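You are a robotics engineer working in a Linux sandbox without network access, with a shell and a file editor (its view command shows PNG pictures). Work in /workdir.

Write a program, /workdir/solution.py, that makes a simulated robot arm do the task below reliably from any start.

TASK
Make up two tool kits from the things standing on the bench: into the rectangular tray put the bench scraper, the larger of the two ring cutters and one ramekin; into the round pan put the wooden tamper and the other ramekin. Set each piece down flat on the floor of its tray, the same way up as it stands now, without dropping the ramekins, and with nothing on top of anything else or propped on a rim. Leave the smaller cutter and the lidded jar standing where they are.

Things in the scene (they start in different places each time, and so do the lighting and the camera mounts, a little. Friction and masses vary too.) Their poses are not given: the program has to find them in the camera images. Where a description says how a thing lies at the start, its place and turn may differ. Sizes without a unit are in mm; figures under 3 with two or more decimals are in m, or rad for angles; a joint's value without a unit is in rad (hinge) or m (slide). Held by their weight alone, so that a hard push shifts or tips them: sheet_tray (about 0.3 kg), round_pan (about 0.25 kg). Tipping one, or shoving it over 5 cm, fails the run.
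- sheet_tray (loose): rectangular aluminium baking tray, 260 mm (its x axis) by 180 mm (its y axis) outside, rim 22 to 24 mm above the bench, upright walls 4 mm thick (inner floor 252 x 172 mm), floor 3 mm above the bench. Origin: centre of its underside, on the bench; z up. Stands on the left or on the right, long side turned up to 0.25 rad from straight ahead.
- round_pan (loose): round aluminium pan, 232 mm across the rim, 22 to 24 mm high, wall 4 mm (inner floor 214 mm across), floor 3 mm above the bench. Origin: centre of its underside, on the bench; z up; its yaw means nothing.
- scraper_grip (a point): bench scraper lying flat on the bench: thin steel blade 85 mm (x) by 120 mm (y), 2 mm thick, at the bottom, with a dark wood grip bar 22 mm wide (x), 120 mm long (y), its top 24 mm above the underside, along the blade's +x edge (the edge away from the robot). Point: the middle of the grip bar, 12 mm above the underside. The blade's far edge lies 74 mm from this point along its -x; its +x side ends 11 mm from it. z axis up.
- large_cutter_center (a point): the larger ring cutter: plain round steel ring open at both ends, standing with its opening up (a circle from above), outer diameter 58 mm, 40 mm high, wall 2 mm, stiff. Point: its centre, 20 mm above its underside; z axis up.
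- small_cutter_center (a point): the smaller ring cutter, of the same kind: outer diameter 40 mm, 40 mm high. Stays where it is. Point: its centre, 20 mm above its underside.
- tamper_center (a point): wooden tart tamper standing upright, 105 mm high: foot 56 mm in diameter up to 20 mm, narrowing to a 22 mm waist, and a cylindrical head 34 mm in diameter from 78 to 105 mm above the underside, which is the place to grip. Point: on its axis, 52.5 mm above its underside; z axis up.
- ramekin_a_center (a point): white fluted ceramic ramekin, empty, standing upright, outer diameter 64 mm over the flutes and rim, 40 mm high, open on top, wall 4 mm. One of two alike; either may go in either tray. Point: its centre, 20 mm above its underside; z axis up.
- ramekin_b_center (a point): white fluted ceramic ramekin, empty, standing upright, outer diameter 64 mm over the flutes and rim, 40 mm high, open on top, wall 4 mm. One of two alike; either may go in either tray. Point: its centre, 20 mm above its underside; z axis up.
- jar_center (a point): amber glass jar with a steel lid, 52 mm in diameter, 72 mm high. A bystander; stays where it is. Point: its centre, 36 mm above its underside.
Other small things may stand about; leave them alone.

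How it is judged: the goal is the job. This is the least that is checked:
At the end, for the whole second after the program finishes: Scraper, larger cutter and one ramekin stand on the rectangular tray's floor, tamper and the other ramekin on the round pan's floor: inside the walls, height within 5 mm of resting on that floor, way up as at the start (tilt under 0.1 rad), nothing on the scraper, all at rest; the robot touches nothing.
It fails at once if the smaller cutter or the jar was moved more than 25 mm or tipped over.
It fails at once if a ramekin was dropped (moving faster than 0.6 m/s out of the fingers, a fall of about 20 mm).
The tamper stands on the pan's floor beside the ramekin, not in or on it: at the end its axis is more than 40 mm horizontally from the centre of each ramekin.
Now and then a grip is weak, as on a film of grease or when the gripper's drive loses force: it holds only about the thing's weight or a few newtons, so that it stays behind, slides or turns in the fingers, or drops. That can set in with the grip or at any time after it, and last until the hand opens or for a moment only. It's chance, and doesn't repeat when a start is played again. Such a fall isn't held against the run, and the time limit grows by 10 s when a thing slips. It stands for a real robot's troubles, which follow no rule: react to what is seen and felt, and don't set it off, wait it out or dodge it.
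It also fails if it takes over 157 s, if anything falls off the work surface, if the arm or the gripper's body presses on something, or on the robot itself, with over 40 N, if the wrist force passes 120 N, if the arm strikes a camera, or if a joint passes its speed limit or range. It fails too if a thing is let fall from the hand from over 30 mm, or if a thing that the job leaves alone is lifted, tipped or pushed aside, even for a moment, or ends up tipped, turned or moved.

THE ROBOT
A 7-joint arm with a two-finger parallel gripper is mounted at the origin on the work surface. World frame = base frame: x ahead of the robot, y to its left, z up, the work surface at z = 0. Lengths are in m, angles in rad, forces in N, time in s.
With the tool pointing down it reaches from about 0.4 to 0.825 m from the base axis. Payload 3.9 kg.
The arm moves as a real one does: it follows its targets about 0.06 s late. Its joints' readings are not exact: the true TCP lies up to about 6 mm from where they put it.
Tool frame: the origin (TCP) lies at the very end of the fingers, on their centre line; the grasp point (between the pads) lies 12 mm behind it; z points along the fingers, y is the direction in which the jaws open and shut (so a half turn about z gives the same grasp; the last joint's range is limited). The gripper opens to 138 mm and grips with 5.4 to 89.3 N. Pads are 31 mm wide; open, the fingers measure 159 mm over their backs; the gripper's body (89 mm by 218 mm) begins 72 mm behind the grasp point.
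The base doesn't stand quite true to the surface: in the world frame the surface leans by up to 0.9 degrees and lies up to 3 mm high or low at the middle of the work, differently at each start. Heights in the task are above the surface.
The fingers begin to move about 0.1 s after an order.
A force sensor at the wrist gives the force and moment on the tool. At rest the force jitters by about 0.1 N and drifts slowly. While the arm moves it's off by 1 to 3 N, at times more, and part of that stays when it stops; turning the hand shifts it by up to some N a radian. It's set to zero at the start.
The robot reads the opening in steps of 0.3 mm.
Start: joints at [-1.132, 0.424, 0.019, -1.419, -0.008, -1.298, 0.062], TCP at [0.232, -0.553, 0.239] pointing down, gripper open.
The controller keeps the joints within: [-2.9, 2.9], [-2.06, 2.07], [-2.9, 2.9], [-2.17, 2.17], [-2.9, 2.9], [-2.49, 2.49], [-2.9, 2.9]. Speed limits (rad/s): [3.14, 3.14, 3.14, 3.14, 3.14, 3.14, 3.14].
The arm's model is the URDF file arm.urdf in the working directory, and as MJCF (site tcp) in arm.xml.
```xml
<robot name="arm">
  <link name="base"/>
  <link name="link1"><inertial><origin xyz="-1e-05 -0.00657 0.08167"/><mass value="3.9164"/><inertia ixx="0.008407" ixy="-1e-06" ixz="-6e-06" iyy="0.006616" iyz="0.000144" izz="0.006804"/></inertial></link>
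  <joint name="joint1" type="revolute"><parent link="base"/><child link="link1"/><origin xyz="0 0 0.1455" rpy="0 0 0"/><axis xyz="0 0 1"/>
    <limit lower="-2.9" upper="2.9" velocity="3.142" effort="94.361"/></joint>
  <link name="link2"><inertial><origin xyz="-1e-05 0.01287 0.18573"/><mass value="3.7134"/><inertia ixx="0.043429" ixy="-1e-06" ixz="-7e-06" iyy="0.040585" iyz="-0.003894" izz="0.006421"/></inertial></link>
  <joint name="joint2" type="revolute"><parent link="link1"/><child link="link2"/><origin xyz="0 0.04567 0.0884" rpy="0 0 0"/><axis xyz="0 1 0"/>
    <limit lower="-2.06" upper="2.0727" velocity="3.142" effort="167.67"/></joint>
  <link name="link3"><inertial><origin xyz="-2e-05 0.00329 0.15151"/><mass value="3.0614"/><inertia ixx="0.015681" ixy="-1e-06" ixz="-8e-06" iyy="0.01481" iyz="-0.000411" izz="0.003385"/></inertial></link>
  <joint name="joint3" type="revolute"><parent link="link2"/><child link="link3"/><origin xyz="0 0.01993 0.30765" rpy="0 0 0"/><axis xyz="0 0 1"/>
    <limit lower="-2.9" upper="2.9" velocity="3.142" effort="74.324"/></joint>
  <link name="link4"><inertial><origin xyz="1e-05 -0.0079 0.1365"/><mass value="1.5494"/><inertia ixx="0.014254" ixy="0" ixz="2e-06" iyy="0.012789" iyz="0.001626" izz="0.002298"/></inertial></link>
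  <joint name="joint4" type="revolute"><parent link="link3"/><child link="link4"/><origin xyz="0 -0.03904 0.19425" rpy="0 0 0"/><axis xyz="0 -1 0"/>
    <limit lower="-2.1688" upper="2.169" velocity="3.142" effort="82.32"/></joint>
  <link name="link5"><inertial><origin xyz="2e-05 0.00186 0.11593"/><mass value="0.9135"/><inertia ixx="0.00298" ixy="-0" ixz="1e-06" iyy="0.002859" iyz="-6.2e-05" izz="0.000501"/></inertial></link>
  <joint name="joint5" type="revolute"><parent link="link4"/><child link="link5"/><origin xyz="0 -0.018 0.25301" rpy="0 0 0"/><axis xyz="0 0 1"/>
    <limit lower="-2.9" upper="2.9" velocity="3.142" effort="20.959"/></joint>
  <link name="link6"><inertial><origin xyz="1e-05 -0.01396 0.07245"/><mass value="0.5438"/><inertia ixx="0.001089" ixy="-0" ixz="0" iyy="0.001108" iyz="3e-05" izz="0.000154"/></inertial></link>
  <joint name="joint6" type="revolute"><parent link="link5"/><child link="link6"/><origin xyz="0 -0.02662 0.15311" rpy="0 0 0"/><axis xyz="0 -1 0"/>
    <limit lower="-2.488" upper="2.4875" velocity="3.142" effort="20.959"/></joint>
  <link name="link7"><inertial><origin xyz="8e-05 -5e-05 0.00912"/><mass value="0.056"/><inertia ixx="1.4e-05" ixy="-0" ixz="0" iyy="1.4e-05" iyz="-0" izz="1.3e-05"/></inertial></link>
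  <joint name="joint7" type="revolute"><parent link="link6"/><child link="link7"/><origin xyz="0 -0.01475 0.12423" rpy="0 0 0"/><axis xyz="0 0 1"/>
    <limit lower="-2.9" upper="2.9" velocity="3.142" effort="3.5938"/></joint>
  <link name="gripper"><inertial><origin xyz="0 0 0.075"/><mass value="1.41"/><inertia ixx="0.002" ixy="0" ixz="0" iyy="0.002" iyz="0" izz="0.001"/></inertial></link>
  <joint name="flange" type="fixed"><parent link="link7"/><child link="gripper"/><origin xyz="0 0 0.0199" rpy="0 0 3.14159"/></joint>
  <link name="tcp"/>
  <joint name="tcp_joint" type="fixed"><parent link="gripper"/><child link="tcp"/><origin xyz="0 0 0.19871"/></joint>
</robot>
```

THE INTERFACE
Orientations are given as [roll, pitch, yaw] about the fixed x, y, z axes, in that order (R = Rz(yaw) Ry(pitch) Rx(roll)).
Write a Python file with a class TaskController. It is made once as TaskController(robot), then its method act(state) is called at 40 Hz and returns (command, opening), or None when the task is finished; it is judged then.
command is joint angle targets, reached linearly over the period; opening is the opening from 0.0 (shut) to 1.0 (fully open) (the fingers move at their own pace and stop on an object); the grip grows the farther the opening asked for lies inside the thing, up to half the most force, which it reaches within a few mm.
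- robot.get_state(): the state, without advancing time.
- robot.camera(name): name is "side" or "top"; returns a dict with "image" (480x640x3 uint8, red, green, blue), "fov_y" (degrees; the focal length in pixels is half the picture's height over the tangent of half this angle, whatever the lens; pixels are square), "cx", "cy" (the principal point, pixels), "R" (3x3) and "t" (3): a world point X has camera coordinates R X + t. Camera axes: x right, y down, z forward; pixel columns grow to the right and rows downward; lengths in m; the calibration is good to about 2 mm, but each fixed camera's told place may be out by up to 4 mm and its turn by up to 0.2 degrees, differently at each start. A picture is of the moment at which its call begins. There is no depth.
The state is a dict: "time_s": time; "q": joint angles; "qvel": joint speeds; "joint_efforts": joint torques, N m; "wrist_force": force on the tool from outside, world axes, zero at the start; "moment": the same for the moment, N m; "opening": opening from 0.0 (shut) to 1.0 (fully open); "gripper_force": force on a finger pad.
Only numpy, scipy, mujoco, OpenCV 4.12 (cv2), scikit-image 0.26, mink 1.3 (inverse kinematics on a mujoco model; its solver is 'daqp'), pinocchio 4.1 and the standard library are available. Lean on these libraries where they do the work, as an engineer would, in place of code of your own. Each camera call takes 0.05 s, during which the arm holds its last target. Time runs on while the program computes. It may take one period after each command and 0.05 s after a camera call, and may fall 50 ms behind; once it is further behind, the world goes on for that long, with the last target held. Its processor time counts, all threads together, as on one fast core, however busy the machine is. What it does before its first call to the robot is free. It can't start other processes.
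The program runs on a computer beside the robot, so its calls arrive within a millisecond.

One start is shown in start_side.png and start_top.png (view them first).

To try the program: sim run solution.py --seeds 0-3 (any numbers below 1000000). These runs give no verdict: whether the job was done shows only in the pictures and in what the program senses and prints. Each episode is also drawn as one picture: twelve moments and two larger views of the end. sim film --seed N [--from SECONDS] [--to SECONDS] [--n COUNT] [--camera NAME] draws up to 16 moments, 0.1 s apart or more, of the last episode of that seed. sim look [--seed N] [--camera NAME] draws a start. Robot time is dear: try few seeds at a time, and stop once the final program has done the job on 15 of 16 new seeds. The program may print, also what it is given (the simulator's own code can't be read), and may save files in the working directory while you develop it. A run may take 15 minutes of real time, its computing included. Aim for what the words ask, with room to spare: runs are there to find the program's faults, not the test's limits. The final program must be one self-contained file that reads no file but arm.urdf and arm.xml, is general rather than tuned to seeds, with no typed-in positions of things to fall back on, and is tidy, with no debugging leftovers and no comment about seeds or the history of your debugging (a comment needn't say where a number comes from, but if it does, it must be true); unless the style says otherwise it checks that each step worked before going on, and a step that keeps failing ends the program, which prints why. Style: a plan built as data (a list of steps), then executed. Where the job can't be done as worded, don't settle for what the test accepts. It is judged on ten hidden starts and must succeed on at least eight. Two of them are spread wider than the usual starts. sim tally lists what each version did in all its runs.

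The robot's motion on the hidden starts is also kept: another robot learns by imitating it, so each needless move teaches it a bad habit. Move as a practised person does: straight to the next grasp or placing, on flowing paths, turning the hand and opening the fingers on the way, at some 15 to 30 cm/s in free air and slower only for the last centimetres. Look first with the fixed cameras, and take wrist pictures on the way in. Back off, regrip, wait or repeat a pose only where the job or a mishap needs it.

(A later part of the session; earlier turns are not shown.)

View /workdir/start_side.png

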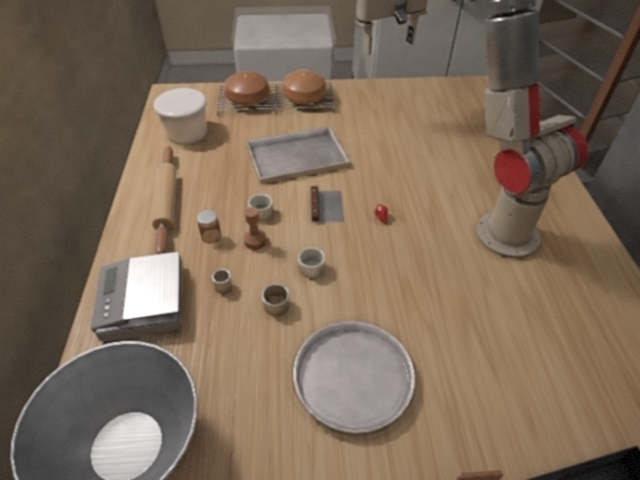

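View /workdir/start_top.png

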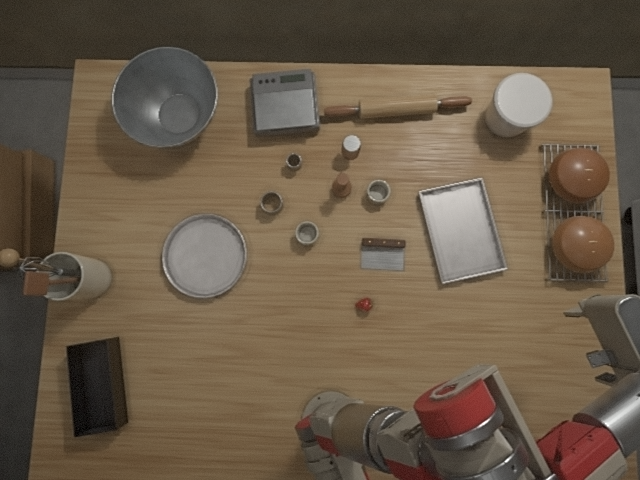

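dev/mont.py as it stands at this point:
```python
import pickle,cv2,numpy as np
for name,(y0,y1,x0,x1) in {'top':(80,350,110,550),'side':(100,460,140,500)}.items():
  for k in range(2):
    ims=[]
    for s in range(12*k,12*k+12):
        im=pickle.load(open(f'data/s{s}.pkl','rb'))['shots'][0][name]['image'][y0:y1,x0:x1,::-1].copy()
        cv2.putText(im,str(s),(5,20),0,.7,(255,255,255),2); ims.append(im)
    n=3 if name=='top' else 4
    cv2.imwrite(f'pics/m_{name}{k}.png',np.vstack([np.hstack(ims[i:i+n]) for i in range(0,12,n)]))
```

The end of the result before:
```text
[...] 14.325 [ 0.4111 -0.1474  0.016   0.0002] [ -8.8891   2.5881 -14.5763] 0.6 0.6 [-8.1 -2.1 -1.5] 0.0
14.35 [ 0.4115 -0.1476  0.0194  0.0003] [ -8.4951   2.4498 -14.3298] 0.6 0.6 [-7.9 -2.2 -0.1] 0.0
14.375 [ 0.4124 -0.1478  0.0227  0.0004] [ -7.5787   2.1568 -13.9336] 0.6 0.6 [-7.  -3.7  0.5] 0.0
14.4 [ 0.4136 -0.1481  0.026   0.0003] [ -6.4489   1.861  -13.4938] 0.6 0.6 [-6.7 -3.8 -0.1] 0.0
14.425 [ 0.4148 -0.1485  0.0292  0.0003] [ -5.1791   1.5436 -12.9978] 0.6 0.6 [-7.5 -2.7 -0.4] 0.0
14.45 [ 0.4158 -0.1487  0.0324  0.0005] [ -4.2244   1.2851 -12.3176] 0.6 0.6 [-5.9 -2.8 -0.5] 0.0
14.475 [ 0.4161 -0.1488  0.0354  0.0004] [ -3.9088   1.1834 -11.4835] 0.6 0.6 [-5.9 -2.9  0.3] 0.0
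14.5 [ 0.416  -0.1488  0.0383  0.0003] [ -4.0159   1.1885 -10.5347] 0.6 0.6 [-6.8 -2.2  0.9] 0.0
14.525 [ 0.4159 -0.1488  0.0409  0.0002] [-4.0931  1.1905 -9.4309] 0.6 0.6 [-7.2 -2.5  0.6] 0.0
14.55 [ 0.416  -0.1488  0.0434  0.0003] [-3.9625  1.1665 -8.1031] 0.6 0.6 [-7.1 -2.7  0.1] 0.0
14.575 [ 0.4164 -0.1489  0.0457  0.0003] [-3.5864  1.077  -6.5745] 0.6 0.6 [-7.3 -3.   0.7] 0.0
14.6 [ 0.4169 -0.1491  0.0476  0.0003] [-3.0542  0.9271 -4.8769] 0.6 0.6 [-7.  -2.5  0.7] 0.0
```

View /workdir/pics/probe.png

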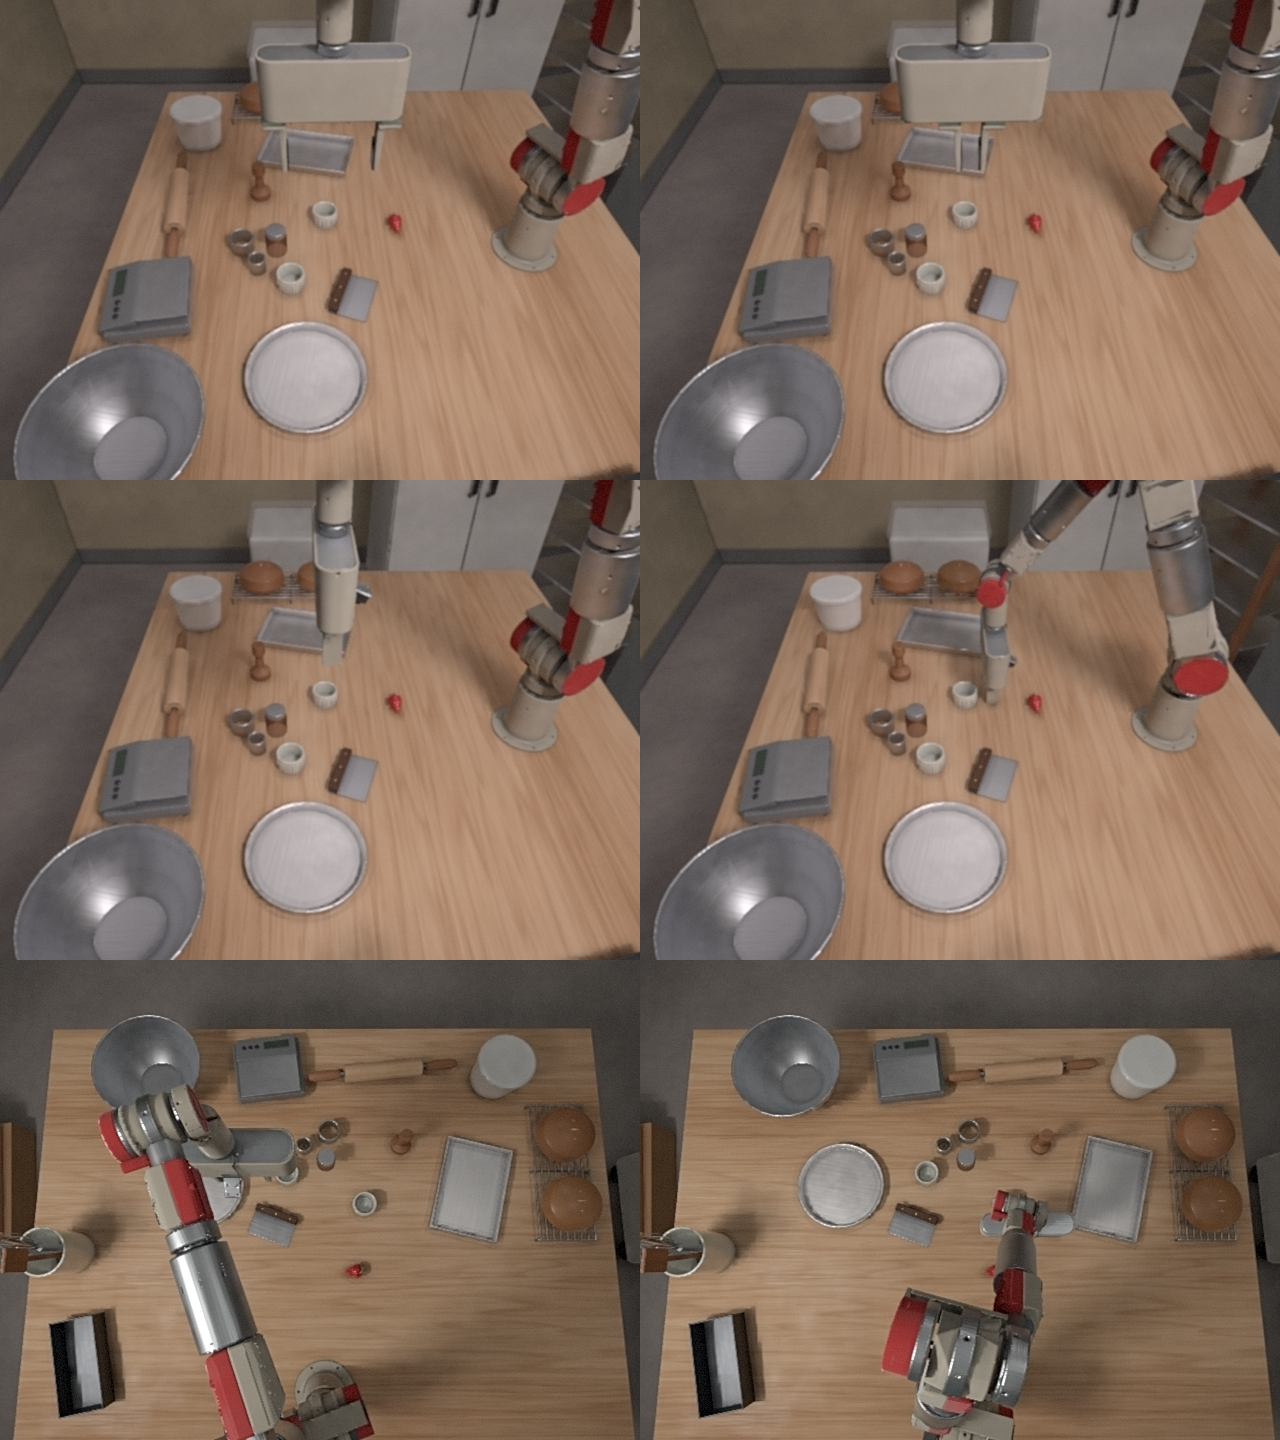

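```bash
cd /workdir; cat > dev/vis.py <<'E'
import numpy as np, cv2
from dataclasses import dataclass, replace
from functools import lru_cache
from typing import NamedTuple

class Outline(NamedTuple):
    """Horizontal rounded rectangle (a circle if it has no straight sides) in a thing's frame."""
    z: float
    radius: float = 0.0
    half_x: float = 0.0
    half_y: float = 0.0
    x: float = 0.0

    def distance(self, x, y):
        dx, dy = np.abs(x - self.x) - self.half_x, np.abs(y) - self.half_y
        return np.hypot(np.maximum(dx, 0), np.maximum(dy, 0)) + np.minimum(np.maximum(dx, dy), 0) - self.radius

O = Outline
BAR, BLADE = O(.024, 0, .011, .060), O(.002, 0, .0315, .060, -.0425)
CUES = {
 'tray': (('fill','grey',O(.01,0,.115,.075),1.), ('step','grey',O(.023,0,.130,.090),1.), ('edge',None,O(.023,0,.130,.090),1.), ('ridge','light',O(.023,0,.128,.088),.5)),
 'pan': (('fill','grey',O(.01,.10),1.), ('step','grey',O(.023,.116),1.), ('edge',None,O(.023,.116),1.), ('ridge','light',O(.023,.113),.5)),
 'scraper': (('fill','grey',BLADE,.5), ('step','grey',BLADE,1.), ('step','red',BAR,1.), ('fill','red',BAR,.5), ('edge',None,BAR,1.), ('edge',None,BLADE,.5)),
 'ramekin': (('fill','grey',O(.04,.027),.7), ('step','grey',O(.04,.032),.7), ('step','grey',O(.002,.030),.7), ('ridge','light',O(.04,.030),1.), ('edge',None,O(.04,.0325),.7), ('edge',None,O(.04,.027),.7)),
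 'jar': (('fill','grey',O(.072,.021),.5), ('step','grey',O(.072,.026),1.), ('step','red',O(.002,.026),1.), ('edge',None,O(.072,.026),1.)),
 'tamper': (('fill','red',O(.06,.010),.5), ('fill','red',O(.105,.014),.5), ('step','red',O(.105,.017),1.), ('step','red',O(.010,.028),1.), ('edge',None,O(.105,.017),1.), ('edge',None,O(.004,.028),.5)),
 'large cutter': (('ridge','grey',O(.04,.028),2.), ('ridge','light',O(.04,.028),1.), ('edge',None,O(.04,.0255),1.), ('edge',None,O(.04,.030),.5), ('edge',None,O(.001,.029),.5)),
 'small cutter': (('ridge','grey',O(.04,.019),2.), ('ridge','light',O(.04,.019),1.), ('edge',None,O(.04,.0165),1.), ('edge',None,O(.04,.021),.5), ('edge',None,O(.001,.020),.5)),
}

def kernel(cue, shape, yaw, cell):
    n = int((np.hypot(abs(shape.x) + shape.half_x, shape.half_y) + shape.radius + .012) / cell)
    gx, gy = np.mgrid[-n:n + 1, -n:n + 1].astype(np.float32) * np.float32(cell)
    c, s = np.float32(np.cos(yaw)), np.float32(np.sin(yaw))
    d = shape.distance(c * gx + s * gy, c * gy - s * gx)
    if cue == 'fill':
        k = np.clip(.5 - d / cell, 0, 1)
        return [k / k.sum()]
    u = d / max(.002 if cue == 'edge' else .003, .7 * cell)
    band = np.exp(-u * u / 2)
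    if cue == 'edge':
        nx, ny = np.gradient(d / cell)
        band /= band.sum()
        return [band * (nx * nx - ny * ny), band * 2 * nx * ny]
    k = band * (-u if cue == 'step' else 1 - u * u)
    plus, minus = np.maximum(k, 0), np.maximum(-k, 0)
    return [plus / plus.sum() - minus / minus.sum()]
kernel = lru_cache(maxsize=None)(kernel)

class View:
    def __init__(self, shot):
        image = shot['image']
        f = image.shape[0] / 2 / np.tan(np.radians(shot['fov_y']) / 2)
        K = np.array([[f, 0, shot['cx']], [0, f, shot['cy']], [0, 0, 1]])
        self.P = K @ np.c_[shot['R'], shot['t']]
        self.eye = -shot['R'].T @ shot['t']
        r, g, b = cv2.split(np.log(cv2.GaussianBlur(image.astype(np.float32), (0, 0), .6) + 4))
        warm = r - b
        bench = lambda m: float(np.median(self.plane(m, 0., (.2, -.5), (60, 100), .01)))
        w0 = bench(warm)
        red = r - g - .3 * warm
        red -= bench(red)
        light = (r + g + b) / 3
        self.maps = {'grey': np.clip((w0 - warm) / (.8 * w0), 0, 1), 'red': np.clip(red / .06, 0, 1), 'light': light, 'warm': warm}
        self.redness = red

    def project(self, points):
        p = points @ self.P[:, :3].T + self.P[:, 3]
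        return p[..., :2] / p[..., 2:]

    def plane(self, image, z, corner, size, cell):
        H = self.P @ np.array([[0, cell, corner[0]], [cell, 0, corner[1]], [0, 0, z], [0, 0, 1]])
        return cv2.warpPerspective(image, H, size[::-1], flags=cv2.INTER_LINEAR | cv2.WARP_INVERSE_MAP, borderMode=cv2.BORDER_REPLICATE)

    def layers(self, cue, channel, z, corner, size, cell):
        if cue != 'edge':
            return [self.plane(self.maps[channel], z, corner, size, cell)]
        cos2 = sin2 = power = 0
        for name in ('light', 'warm'):
            m = self.plane(self.maps[name], z, corner, size, cell)
            gx, gy = (cv2.Sobel(m, -1, *d, scale=1 / (8 * cell)) for d in ((0, 1), (1, 0)))
            cos2, sin2, power = cos2 + gx * gx - gy * gy, sin2 + 2 * gx * gy, power + gx * gx + gy * gy
        norm = power + 30. ** 2
        return [cos2 / norm, sin2 / norm]

    def match(self, kind, yaws, corner, size, cell, parts=None):
        score = np.zeros((len(yaws), *size), np.float32)
        for cue, channel, shape, weight in CUES[kind]:
            n = len(kernel(cue, shape, yaws[0], cell)[0]) // 2
            layers = self.layers(cue, channel, shape.z, np.subtract(corner, n * cell), (size[0] + 2 * n, size[1] + 2 * n), cell)
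            for i, yaw in enumerate(yaws):
                t = sum(cv2.matchTemplate(m, k.astype(np.float32), cv2.TM_CCORR) for m, k in zip(layers, kernel(cue, shape, yaw, cell)))
                score[i] += weight * t
                if parts is not None: parts.append(float(t[0,0]))
        return score

def peak(score):
    index = np.unravel_index(score.argmax(), score.shape)
    out = np.array(index, float)
    for axis, i in enumerate(index):
        if 0 < i < score.shape[axis] - 1:
            a, b, c = score[index[:axis] + (slice(i - 1, i + 2),) + index[axis + 1:]]
            out[axis] += .5 * (a - c) / (a - 2 * b + c - 1e-9)
    return out, float(score[index])
E
cat > dev/t1.py <<'E'
import sys,pickle,time; sys.path.insert(0,'dev')
from vis import *
cv2.setNumThreads(1)
np.set_printoptions(precision=2,suppress=True,linewidth=200)
corner=np.array([.25,-.6]);cell=.004;size=(150,300)
X,Y=np.mgrid[:size[0],:size[1]]*cell+corner[:,None,None]
R={'tray':.09,'pan':.115,'scraper':.03,'ramekin':.032,'jar':.026,'tamper':.028,'large cutter':.029,'small cutter':.02}
res={};ims=[]
for s in range(24):
    d=pickle.load(open(f'data/s{s}.pkl','rb'))['shots'][0]
    t=time.process_time(); V=[View(d[n]) for n in('top','side')]
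    free=(np.hypot(X,Y)<.84)&(np.hypot(X,Y)>.36); out=[];txt=f'{s:2d} '
    for kind in ('tray','pan','scraper','ramekin','jar','tamper','large cutter','small cutter'):
        yaws={'tray':np.arange(-.4,.41,.08),'scraper':np.arange(-.96,1,.16)}.get(kind,[0.])
        S=[v.match(kind,yaws,corner,size,cell) for v in V]
        sc=(S[0]+cv2.dilate(S[1].transpose(1,2,0),np.ones((3,3))).reshape(*size,-1).transpose(2,0,1))
        for _ in range(2 if kind=='ramekin' else 1):
            i,v=peak(sc*free); xy=corner+i[1:]*cell; yaw=np.interp(i[0],range(len(yaws)),yaws)
            c,sn=np.cos(yaw),np.sin(yaw); lx,ly=c*(X-xy[0])+sn*(Y-xy[1]),c*(Y-xy[1])-sn*(X-xy[0])
            foot={'tray':O(0,0,.13,.09),'scraper':O(0,0,.0425,.06,-.0315)}.get(kind,O(0,R[kind]))
            free&=foot.distance(lx,ly)>.018
            fits=[]
            for w in V:
                ys=yaw+np.arange(-3,4)*.02 if len(yaws)>1 else [0.]
                j,vv=peak(w.match(kind,ys,xy-.0135,(19,19),.0015)); fits.append([*(xy-.0135+j[1:]*.0015),np.interp(j[0],range(len(ys)),ys),vv])
            out.append((kind,np.array(fits)))
        txt+=f'{kind[:3]} {v:.1f}/{(sc*free).max():.1f} '
    print(txt,round(time.process_time()-t,2)); res[s]=out
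    im=cv2.resize(d['top']['image'][...,::-1],None,fx=2,fy=2)
    for kind,f in out:
        z={'tray':.023,'pan':.023,'scraper':.024,'jar':.072,'tamper':.105}.get(kind,.04)
        p=V[0].project(np.r_[f[0,:2],z])*2+.5; cv2.circle(im,tuple(p.round().astype(int)),2,(0,255,0),-1); cv2.putText(im,kind[:2],tuple(p.astype(int)+[8,-8]),0,.5,(255,255,0),1)
    ims.append(im[280:620,420:900])
cv2.imwrite('pics/det.png',np.vstack([np.hstack(ims[i:i+4]) for i in range(0,24,4)]))
for s,out in res.items(): print(s,' '.join(f'{k[:2]}({(f[1,0]-f[0,0])*1e3:4.1f},{(f[1,1]-f[0,1])*1e3:4.1f})' for k,f in out), [round(f[1,2]-f[0,2],3) for k,f in out if k in('tray','scraper')])
D=np.array([[f[1,:2]-f[0,:2] for k,f in o] for o in res.values()])*1e3; print(D.mean(0).T,(D-D[:,2:].mean(1,keepdims=True)).std(0).T)
A=np.array([[f[0] for k,f in o] for o in res.values()]);print(A.min(0).T,A.max(0).T,sep='\n')
pickle.dump(res,open('data/res.pkl','wb'))
E
python dev/t1.py
```

View /workdir/pics/det.png

```text
 0 tra 3.7/2.4 pan 4.3/1.6 scr 5.6/2.0 ram 3.9/2.3 jar 3.3/1.7 tam 3.9/2.2 lar 2.4/1.1 sma 2.8/0.8  0.73
 1 tra 4.4/2.3 pan 4.0/1.8 scr 5.3/2.3 ram 3.8/2.2 jar 3.5/1.6 tam 4.4/2.4 lar 2.5/1.1 sma 3.0/0.8  0.67
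 2 tra 3.7/2.4 pan 4.4/1.5 scr 5.0/1.9 ram 3.8/2.3 jar 3.0/1.7 tam 4.2/2.4 lar 2.2/1.0 sma 2.5/0.9  0.68
 3 tra 4.0/2.3 pan 4.0/1.7 scr 5.2/1.9 ram 3.4/2.3 jar 3.0/1.7 tam 4.4/2.2 lar 2.0/1.2 sma 3.0/0.9  0.69
 4 tra 4.1/2.3 pan 3.9/1.7 scr 4.7/2.2 ram 3.6/2.3 jar 3.0/1.6 tam 3.5/2.3 lar 3.0/1.0 sma 2.8/0.8  0.68
 5 tra 3.9/2.4 pan 4.3/1.7 scr 5.5/1.9 ram 3.8/2.3 jar 2.9/1.6 tam 4.6/2.4 lar 2.1/1.1 sma 2.9/0.8  0.68
 6 tra 4.1/2.3 pan 3.9/1.7 scr 4.5/2.4 ram 3.8/2.2 jar 3.2/1.6 tam 3.1/2.1 lar 2.5/0.9 sma 2.7/0.8  0.69
 7 tra 3.9/2.4 pan 4.4/1.7 scr 5.6/2.1 ram 4.3/2.4 jar 3.1/1.7 tam 4.6/2.1 lar 2.9/1.1 sma 3.4/0.9  0.7
 8 tra 3.8/2.4 pan 4.4/1.7 scr 5.8/1.9 ram 3.7/2.3 jar 3.1/1.6 tam 4.1/2.3 lar 2.7/1.1 sma 2.8/0.8  0.7
 9 tra 4.2/2.2 pan 3.7/1.6 scr 5.2/2.1 ram 4.0/2.2 jar 3.3/1.5 tam 3.0/2.2 lar 2.1/1.0 sma 3.2/0.7  0.7
10 tra 4.1/2.4 pan 4.0/1.7 scr 4.3/2.4 ram 4.1/2.2 jar 2.7/1.6 tam 4.0/2.2 lar 1.8/0.9 sma 2.3/0.7  0.7
11 tra 4.1/2.3 pan 3.9/1.7 scr 4.3/2.1 ram 3.3/2.3 jar 3.1/1.6 tam 4.2/2.1 lar 2.0/0.9 sma 2.1/0.8  0.69
12 tra 4.0/2.4 pan 4.8/1.6 scr 4.3/2.1 ram 3.8/2.9 jar 4.2/1.8 tam 4.0/2.3 lar 3.9/1.2 sma 3.6/1.1  0.69
13 tra 3.7/2.4 pan 4.0/1.6 scr 5.8/2.1 ram 3.8/2.3 jar 3.0/1.7 tam 4.4/2.3 lar 2.2/0.9 sma 2.4/0.9  0.69
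14 tra 4.2/2.3 pan 4.0/1.7 scr 5.2/2.5 ram 4.1/2.4 jar 3.7/1.8 tam 4.0/2.3 lar 3.4/1.2 sma 3.5/0.9  0.7
15 tra 3.8/2.4 pan 4.3/1.6 scr 5.8/2.1 ram 3.4/2.5 jar 3.8/1.8 tam 3.9/2.3 lar 3.2/1.0 sma 3.4/1.0  0.7
16 tra 4.4/2.4 pan 4.2/1.7 scr 5.1/2.2 ram 4.1/2.3 jar 3.5/1.6 tam 4.0/2.4 lar 3.1/1.3 sma 3.7/1.0  0.71
17 tra 3.9/2.4 pan 4.1/1.7 scr 5.0/2.3 ram 3.7/2.2 jar 3.1/1.6 tam 4.3/2.3 lar 2.2/1.0 sma 2.2/0.8  0.69
18 tra 4.2/2.3 pan 4.0/1.7 scr 5.3/2.5 ram 4.4/2.2 jar 3.6/1.6 tam 3.9/2.4 lar 2.6/1.2 sma 3.2/0.7  0.7
19 tra 4.0/2.4 pan 4.1/1.5 scr 4.8/2.3 ram 3.7/2.1 jar 3.5/1.7 tam 3.7/2.4 lar 3.0/1.1 sma 3.4/1.1  0.7
20 tra 3.6/2.5 pan 4.7/1.8 scr 5.5/2.1 ram 3.9/2.2 jar 3.8/1.6 tam 4.2/2.2 lar 2.8/1.1 sma 3.4/0.8  0.69
21 tra 3.8/2.3 pan 4.3/1.8 scr 5.3/1.8 ram 3.5/2.1 jar 2.9/1.6 tam 3.7/2.2 lar 2.6/1.1 sma 2.9/0.8  0.68
22 tra 4.2/2.4 pan 4.0/1.7 scr 4.8/2.1 ram 3.7/2.4 jar 3.0/1.6 tam 4.4/2.2 lar 3.1/1.0 sma 3.1/0.9  0.7
23 tra 3.7/2.5 pan 4.6/1.6 scr 5.7/1.9 ram 3.9/2.4 jar 3.7/1.8 tam 4.6/2.3 lar 3.4/1.2 sma 3.6/1.0  0.73
0 tr(-4.7, 9.2) pa(-7.7,-1.5) sc(-5.7, 0.2) ra(-5.5,-1.7) ra(-4.5,-1.4) ja(-6.4, 2.5) ta(-4.3, 9.5) la(-6.4, 0.8) sm(-7.5,-2.3) [np.float64(0.002), np.float64(-0.006)]
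1 tr( 3.3,-0.8) pa( 2.5,-1.3) sc( 4.2,-1.6) ra( 4.4,-5.0) ra( 4.1,-6.0) ja( 2.2,-2.2) ta( 3.4,-0.6) la( 2.6,-4.7) sm( 2.2,-5.3) [np.float64(0.003), np.float64(-0.015)]
2 tr( 4.4, 9.0) pa( 2.1, 6.4) sc( 2.7,10.5) ra( 2.1, 5.3) ra( 2.6, 6.1) ja( 3.0, 7.8) ta( 0.3, 7.2) la( 1.0, 5.0) sm( 2.3,10.1) [np.float64(0.001), np.float64(0.02)]
3 tr(-0.2, 9.5) pa( 0.2,11.0) sc( 0.1, 6.2) ra(-0.9, 1.4) ra(-1.3, 0.6) ja(-1.8, 1.3) ta(-0.9, 5.0) la(-3.3, 1.1) sm(-0.2, 1.9) [np.float64(-0.003), np.float64(0.008)]
4 tr( 1.8, 4.0) pa( 5.3, 5.4) sc( 6.0, 6.1) ra( 2.9, 3.9) ra( 5.9, 2.7) ja( 2.8, 2.5) ta( 4.1, 8.7) la( 2.7, 0.5) sm( 3.0, 3.1) [np.float64(0.01), np.float64(0.001)]
5 tr( 4.3, 9.1) pa(-0.7, 0.3) sc( 3.2, 6.1) ra( 1.1, 0.1) ra( 2.3, 1.0) ja( 2.1, 5.9) ta( 2.4, 6.9) la( 2.2, 3.6) sm( 0.1,-1.0) [np.float64(0.006), np.float64(0.013)]
6 tr( 3.0, 4.5) pa(-1.2, 6.0) sc( 2.0, 3.0) ra( 2.8, 0.7) ra( 2.6, 0.4) ja( 0.3, 0.2) ta( 4.3,10.3) la( 1.3, 0.2) sm( 1.5, 1.0) [np.float64(0.001), np.float64(-0.016)]
7 tr( 4.8, 8.6) pa( 2.8, 1.5) sc( 3.4, 7.6) ra( 3.0,-1.6) ra( 2.5,-1.4) ja( 3.1, 3.7) ta( 2.9, 3.8) la( 3.8, 0.6) sm( 3.2,-0.5) [np.float64(-0.004), np.float64(0.027)]
8 tr(-2.3,-2.4) pa(-1.9,-0.7) sc(-4.6,-1.8) ra(-1.4,-3.6) ra(-1.3,-2.5) ja(-2.6,-2.4) ta(-1.4, 0.4) la(-2.8,-1.1) sm(-3.2,-2.4) [np.float64(-0.008), np.float64(0.004)]
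9 tr(-3.2, 9.8) pa(-0.9,15.0) sc(-0.6,11.7) ra(-0.6, 4.6) ra(-2.2, 9.3) ja(-4.5,10.4) ta(-2.1,14.8) la(-3.5,11.9) sm(-3.8, 7.8) [np.float64(0.01), np.float64(-0.007)]
10 tr(-3.2, 6.6) pa(-0.3,10.2) sc(-2.4, 7.1) ra( 0.7, 6.3) ra(-0.1, 6.9) ja(-0.9,14.6) ta(-1.7, 9.3) la(-3.4, 3.9) sm(-3.0, 5.8) [np.float64(0.004), np.float64(0.004)]
11 tr( 8.8, 4.3) pa( 7.2, 4.8) sc( 7.3, 4.2) ra( 9.0,-1.0) ra( 9.2,-2.7) ja( 7.8, 1.7) ta( 9.0, 4.4) la( 8.2, 0.8) sm( 8.5, 1.4) [np.float64(0.0), np.float64(-0.001)]
12 tr( 1.3,-0.4) pa(-1.0, 3.4) sc( 2.0, 1.1) ra( 2.9,-6.4) ra( 3.3,-6.6) ja( 0.4,-2.3) ta( 1.2, 1.0) la( 0.6,-0.7) sm( 1.6,-1.7) [np.float64(0.01), np.float64(-0.006)]
13 tr(-5.5,-3.7) pa(-4.9, 0.0) sc(-4.4,-0.2) ra(-4.4,-0.6) ra(-4.0,-0.7) ja(-4.7, 2.2) ta(-4.0, 2.1) la(-5.4, 1.3) sm(-6.8,-1.9) [np.float64(0.01), np.float64(0.002)]
14 tr( 5.8, 0.2) pa( 5.7, 0.8) sc( 3.7, 0.3) ra( 3.6,-6.1) ra( 4.2,-4.8) ja( 3.6,-4.8) ta( 2.8,-1.6) la( 3.1,-3.8) sm( 3.1,-6.3) [np.float64(-0.017), np.float64(0.013)]
15 tr(-1.6,14.0) pa(-1.5,-3.0) sc( 0.3, 4.6) ra(-1.5, 2.8) ra(-2.3, 3.8) ja(-2.8, 2.0) ta(-2.9, 9.7) la(-2.4, 2.9) sm(-2.4, 2.3) [np.float64(0.007), np.float64(-0.008)]
16 tr( 5.2, 1.0) pa( 6.3,-2.1) sc( 7.8, 2.1) ra( 5.3,-5.4) ra( 5.7,-2.8) ja( 5.4,-4.2) ta( 5.1,-3.9) la( 5.1,-5.1) sm( 4.7,-1.8) [np.float64(0.005), np.float64(0.008)]
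17 tr( 5.0,-2.7) pa( 5.6,-3.1) sc( 6.5,-4.4) ra( 6.8,-10.1) ra( 7.5,-10.3) ja( 3.9,-6.8) ta( 5.4,-6.6) la( 3.0,-9.2) sm( 5.8,-8.8) [np.float64(-0.006), np.float64(-0.002)]
18 tr( 0.5, 6.6) pa(-1.4,10.7) sc( 1.2, 6.3) ra( 0.5, 2.1) ra(-0.0, 1.9) ja( 0.3, 5.5) ta(-0.4, 6.0) la(-0.5, 1.2) sm(-1.1, 0.9) [np.float64(-0.006), np.float64(-0.009)]
19 tr( 5.3,-0.3) pa( 2.6,-9.4) sc( 3.1,-2.3) ra( 3.3,-7.6) ra( 2.6,-4.7) ja( 2.1,-5.0) ta( 3.1, 9.9) la( 1.9,-5.3) sm( 2.7,-6.9) [np.float64(-0.02), np.float64(0.006)]
20 tr( 2.7, 0.3) pa( 3.8, 3.5) sc( 2.3, 0.6) ra( 4.1, 0.4) ra( 4.0,-4.8) ja( 3.1,-1.8) ta( 3.3,-0.8) la( 2.9,-1.1) sm( 2.4,-0.1) [np.float64(-0.009), np.float64(-0.005)]
21 tr(-4.0, 8.4) pa(-4.3,-1.7) sc(-5.7, 0.4) ra(-7.2,-0.2) ra(-7.5,-0.0) ja(-9.0, 4.3) ta(-8.0, 3.8) la(-6.2,-2.5) sm(-8.3, 0.7) [np.float64(0.015), np.float64(0.008)]
22 tr(-1.5, 6.7) pa( 1.3, 7.8) sc( 0.9, 4.4) ra(-0.4, 1.9) ra(-1.1, 4.2) ja(-0.7, 7.3) ta(-0.5, 8.2) la( 0.1, 3.3) sm(-0.9, 4.4) [np.float64(0.01), np.float64(0.002)]
23 tr( 1.1, 1.9) pa(-3.5, 2.2) sc(-1.7, 1.8) ra(-1.2,-1.1) ra( 0.1,-2.9) ja(-3.1, 0.3) ta(-3.4, 3.1) la(-1.3,-1.1) sm(-1.2,-1.3) [np.float64(0.005), np.float64(0.004)]
[[ 1.3   0.67  1.33  1.24  1.35  0.16  0.74  0.13  0.1 ]
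 [ 4.3   2.76  3.08 -0.88 -0.61  1.78  4.6   0.12 -0.03]] [[1.46 1.62 1.09 0.72 0.76 0.79 0.86 0.84 0.75]
 [3.21 3.85 1.85 1.45 1.17 2.02 2.93 1.49 1.59]]
[[ 0.35  0.34  0.43  0.46  0.48  0.47  0.46  0.47  0.51]
 [-0.44 -0.41 -0.15 -0.19 -0.24 -0.16 -0.23 -0.23 -0.22]
 [-0.24  0.   -0.52  0.    0.    0.    0.    0.    0.  ]
 [ 2.01  2.    2.53  2.01  2.04  1.57  1.6   1.25  1.64]]
[[0.58 0.56 0.59 0.71 0.69 0.73 0.7  0.72 0.75]
 [0.44 0.44 0.17 0.24 0.2  0.16 0.18 0.23 0.16]
 [0.22 0.   0.5  0.   0.   0.   0.   0.   0.  ]
 [2.34 2.51 3.42 2.71 2.59 2.17 2.53 2.26 2.41]]
```

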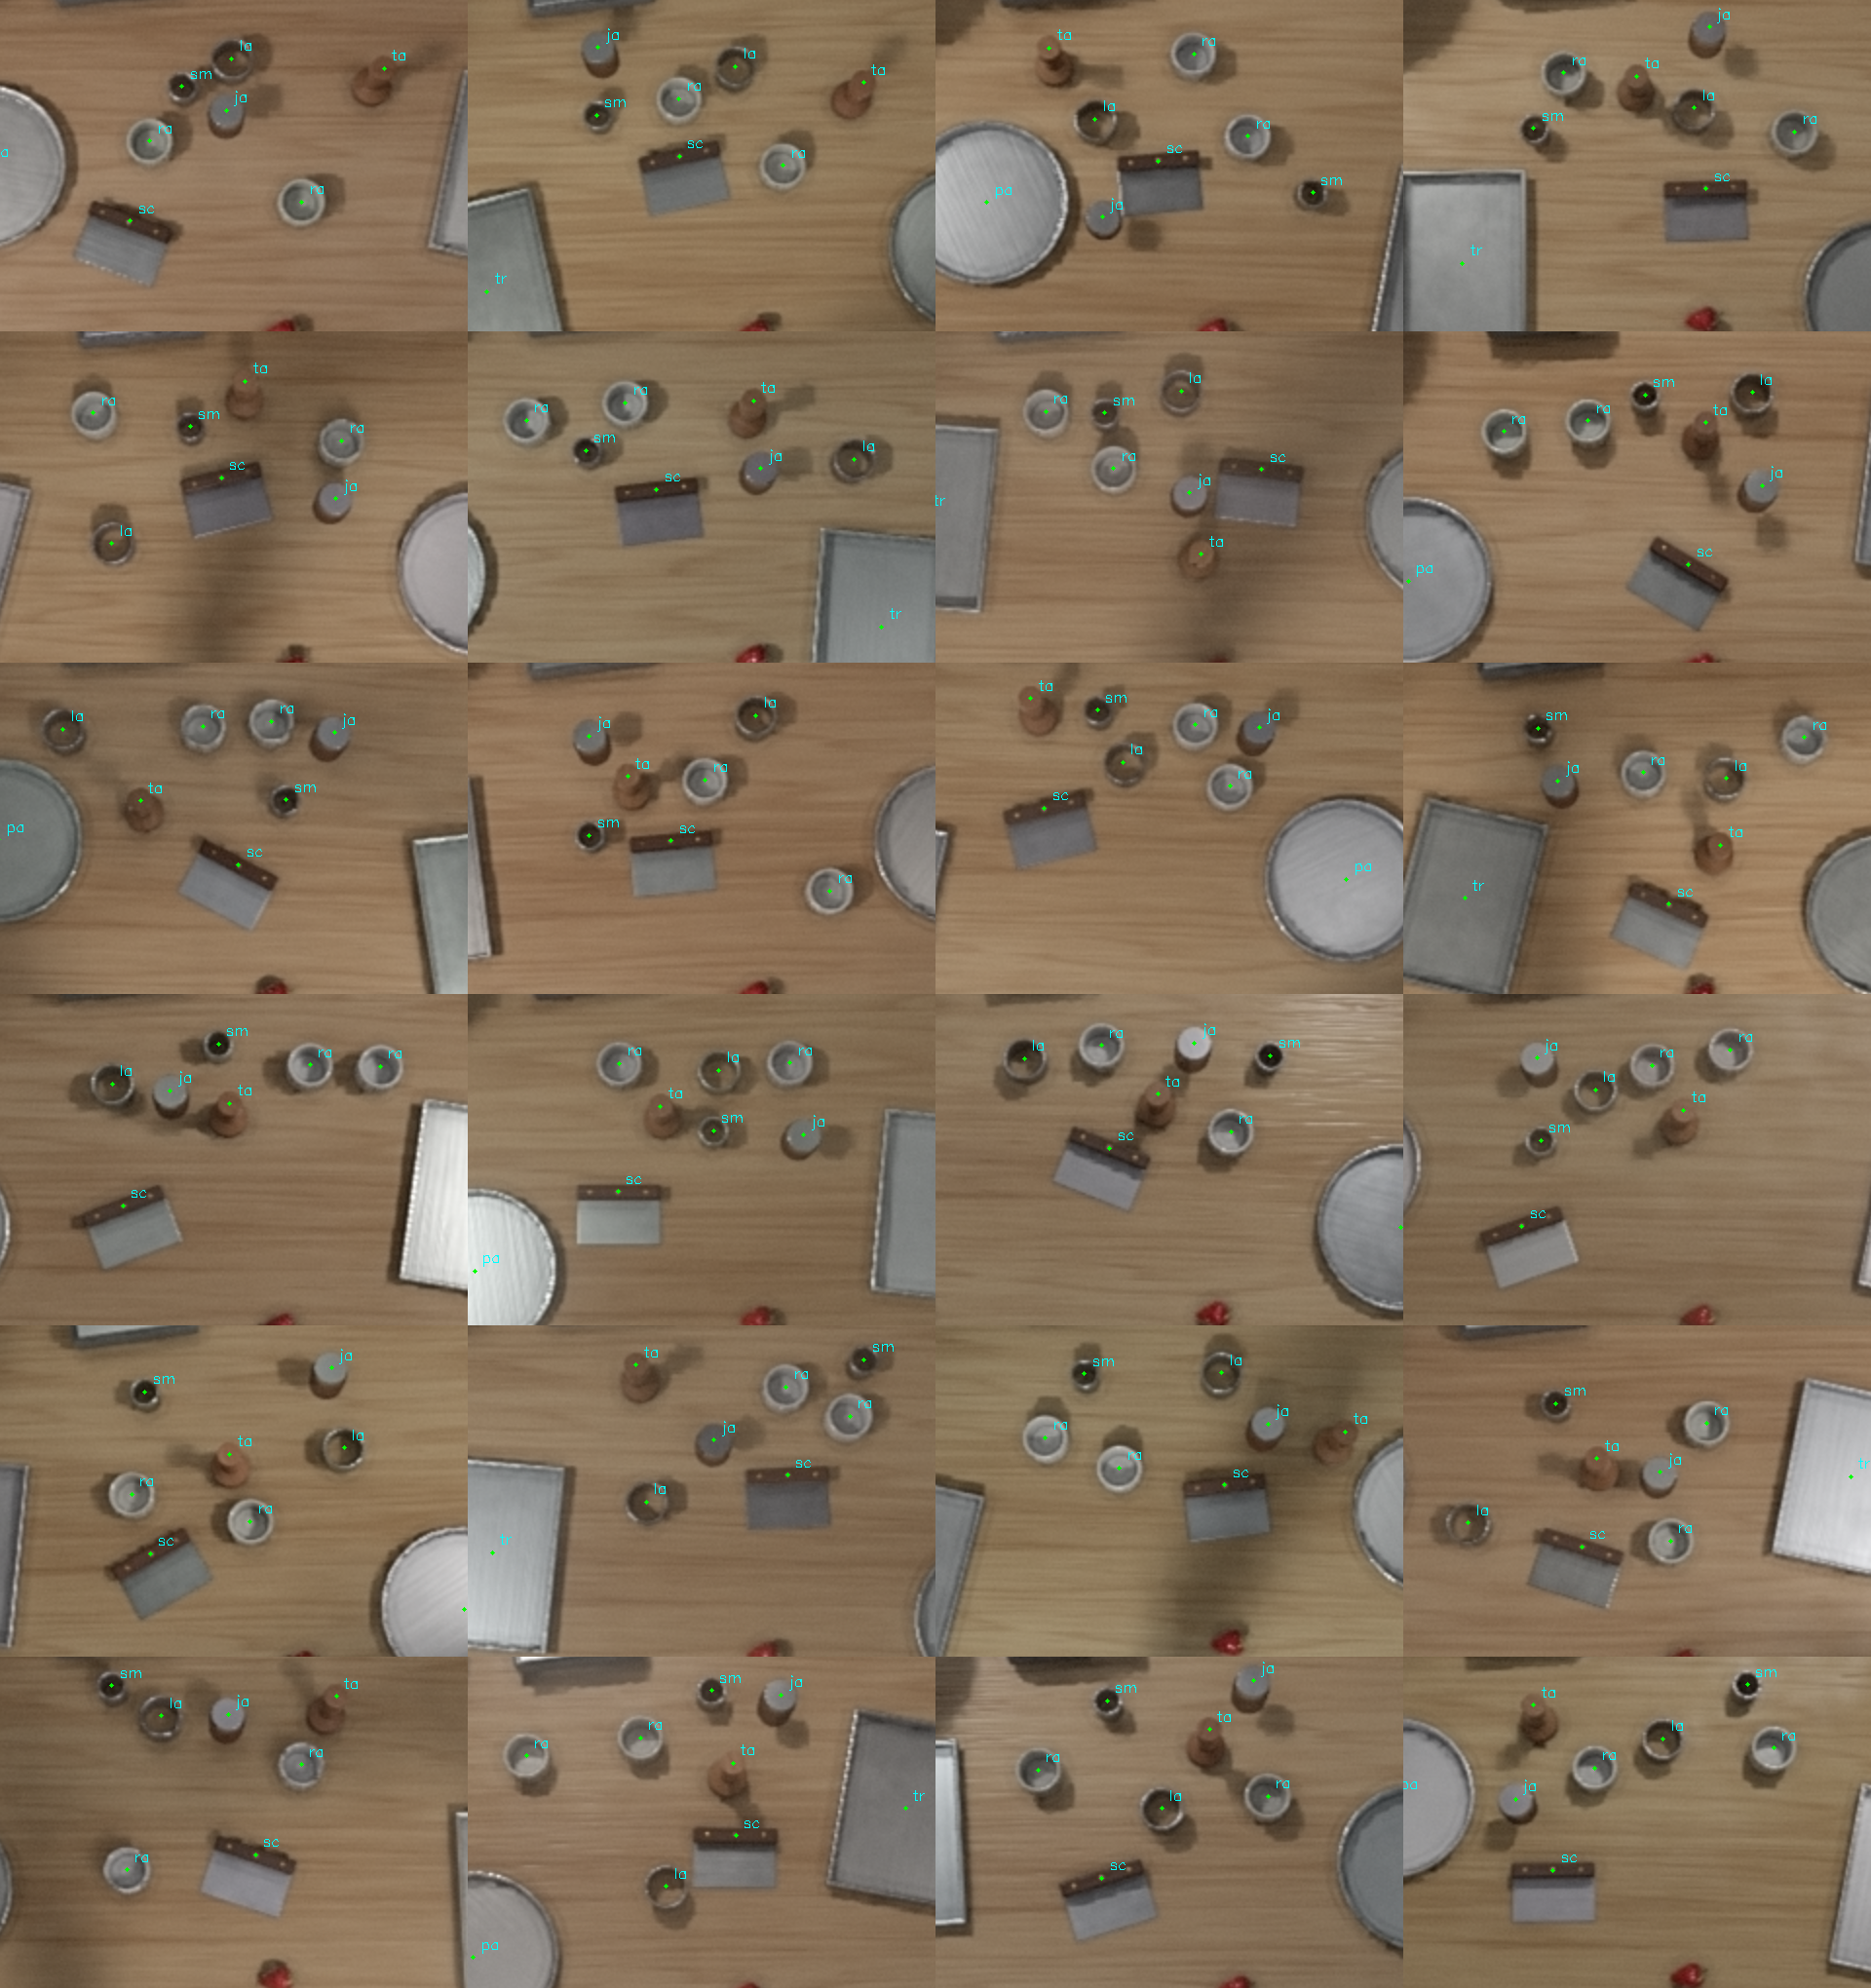

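```bash
cd /workdir; cat > dev/t2.py <<'E'
import sys,pickle; sys.path.insert(0,'dev')
from vis import *
np.set_printoptions(precision=3,suppress=True,linewidth=200)
res=pickle.load(open('data/res.pkl','rb'))
R={'pan':.116,'ramekin':.032,'jar':.026,'tamper':.028,'large cutter':.029,'small cutter':.02}
for s,o in res.items():
    g=[]
    for i,(k,f) in enumerate(o):
        foot={'tray':O(0,0,.13,.09),'scraper':O(0,0,.0425,.06,-.0315)}.get(k) or O(0,R[k])
        for j,(k2,f2) in enumerate(o):
            if j>i and k2 in R and j>2:
                d=f2[0,:2]-f[0,:2];c,sn=np.cos(f[0,2]),np.sin(f[0,2]); g.append((round(1e3*(foot.distance(c*d[0]+sn*d[1],c*d[1]-sn*d[0])-R[k2])),k[:3],k2[:3]))
    print(s,sorted(g)[:3],o[0][1][0,:2],o[1][1][0,:2])
log,shots=pickle.load(open('data/probe.pkl','rb'))
V={n:View(shots[2][2][n]) for n in('top','side')}
def tri(a,b):
    X=cv2.triangulatePoints(V['top'].P,V['side'].P,np.array(a,float)[:,None],np.array(b,float)[:,None]);return (X[:3]/X[3]).ravel()
print('bracket',tri((232,232),(366,116))-shots[2][1][:3])
d=pickle.load(open(f'data/s0.pkl','rb'))['shots'][0]
ims=[]
for n in('top','side'):
    v=View(d[n]);im=v.plane(d[n]['image'],0,(-.1,-.9),(600,900),.002)[::-1,::-1,::-1].copy()
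    for x in range(0,11):cv2.line(im,(0,550-x*50),(900,550-x*50),(0,255,0) if x%5==0 else (90,90,90))
    for y in range(-9,10):cv2.line(im,(450-y*50,0),(450-y*50,600),(0,255,0) if y%5==0 else (90,90,90))
    ims.append(im)
z=np.hstack([cv2.resize(shots[i][2]['side']['image'][20:200,230:455,::-1],None,fx=2,fy=2,interpolation=cv2.INTER_CUBIC) for i in(1,2)])
cv2.imwrite('pics/o.png',np.vstack(ims+[z]))
E
python dev/t2.py
```

View /workdir/pics/o.png

```text
0 [(29, 'jar', 'lar'), (30, 'jar', 'sma'), (32, 'lar', 'sma')] [ 0.535 -0.406] [0.551 0.339]
1 [(33, 'ram', 'lar'), (36, 'scr', 'ram'), (44, 'jar', 'sma')] [0.372 0.302] [ 0.419 -0.384]
2 [(0, 'scr', 'jar'), (27, 'pan', 'jar'), (31, 'scr', 'lar')] [ 0.411 -0.417] [0.492 0.246]
3 [(31, 'tam', 'lar'), (40, 'ram', 'sma'), (41, 'tra', 'sma')] [0.381 0.257] [ 0.34  -0.341]
4 [(34, 'ram', 'jar'), (43, 'tam', 'sma'), (50, 'scr', 'sma')] [0.451 0.417] [ 0.447 -0.349]
5 [(33, 'jar', 'tam'), (37, 'ram', 'sma'), (43, 'scr', 'sma')] [ 0.349 -0.261] [0.429 0.409]
6 [(14, 'scr', 'jar'), (30, 'ram', 'sma'), (32, 'ram', 'sma')] [0.523 0.33 ] [ 0.523 -0.414]
7 [(38, 'ram', 'sma'), (40, 'tam', 'lar'), (54, 'tam', 'sma')] [ 0.575 -0.405] [0.415 0.329]
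8 [(30, 'ram', 'jar'), (35, 'ram', 'ram'), (36, 'pan', 'lar')] [ 0.419 -0.385] [0.519 0.312]
9 [(33, 'jar', 'tam'), (35, 'scr', 'sma'), (38, 'scr', 'ram')] [0.495 0.398] [ 0.523 -0.377]
10 [(28, 'ram', 'jar'), (31, 'ram', 'jar'), (36, 'lar', 'sma')] [0.398 0.411] [ 0.458 -0.275]
11 [(31, 'tra', 'jar'), (47, 'jar', 'sma'), (53, 'scr', 'tam')] [0.444 0.254] [ 0.417 -0.35 ]
12 [(31, 'jar', 'lar'), (31, 'jar', 'tam'), (38, 'ram', 'ram')] [ 0.492 -0.357] [0.441 0.42 ]
13 [(28, 'tam', 'sma'), (39, 'lar', 'sma'), (39, 'ram', 'tam')] [ 0.47 -0.35] [0.385 0.319]
14 [(41, 'scr', 'tam'), (42, 'jar', 'tam'), (50, 'ram', 'lar')] [0.402 0.438] [ 0.434 -0.342]
15 [(28, 'ram', 'lar'), (31, 'ram', 'tam'), (34, 'jar', 'lar')] [ 0.466 -0.42 ] [0.516 0.443]
16 [(28, 'ram', 'tam'), (43, 'scr', 'ram'), (54, 'scr', 'ram')] [0.477 0.405] [ 0.379 -0.316]
17 [(29, 'scr', 'jar'), (33, 'ram', 'sma'), (35, 'ram', 'ram')] [0.44  0.309] [ 0.357 -0.401]
18 [(28, 'pan', 'tam'), (33, 'scr', 'jar'), (48, 'jar', 'tam')] [0.402 0.391] [ 0.503 -0.373]
19 [(33, 'jar', 'tam'), (34, 'ram', 'jar'), (34, 'scr', 'ram')] [ 0.576 -0.323] [0.562 0.441]
20 [(31, 'ram', 'tam'), (35, 'lar', 'sma'), (40, 'jar', 'lar')] [ 0.42  -0.441] [0.437 0.406]
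21 [(9, 'scr', 'lar'), (48, 'scr', 'tam'), (50, 'jar', 'sma')] [ 0.575 -0.316] [0.374 0.299]
22 [(45, 'scr', 'lar'), (47, 'jar', 'tam'), (54, 'ram', 'tam')] [0.527 0.389] [ 0.474 -0.347]
23 [(42, 'pan', 'jar'), (48, 'ram', 'lar'), (50, 'ram', 'sma')] [ 0.443 -0.4  ] [0.558 0.347]
bracket [-0.051  0.007  0.094]
```

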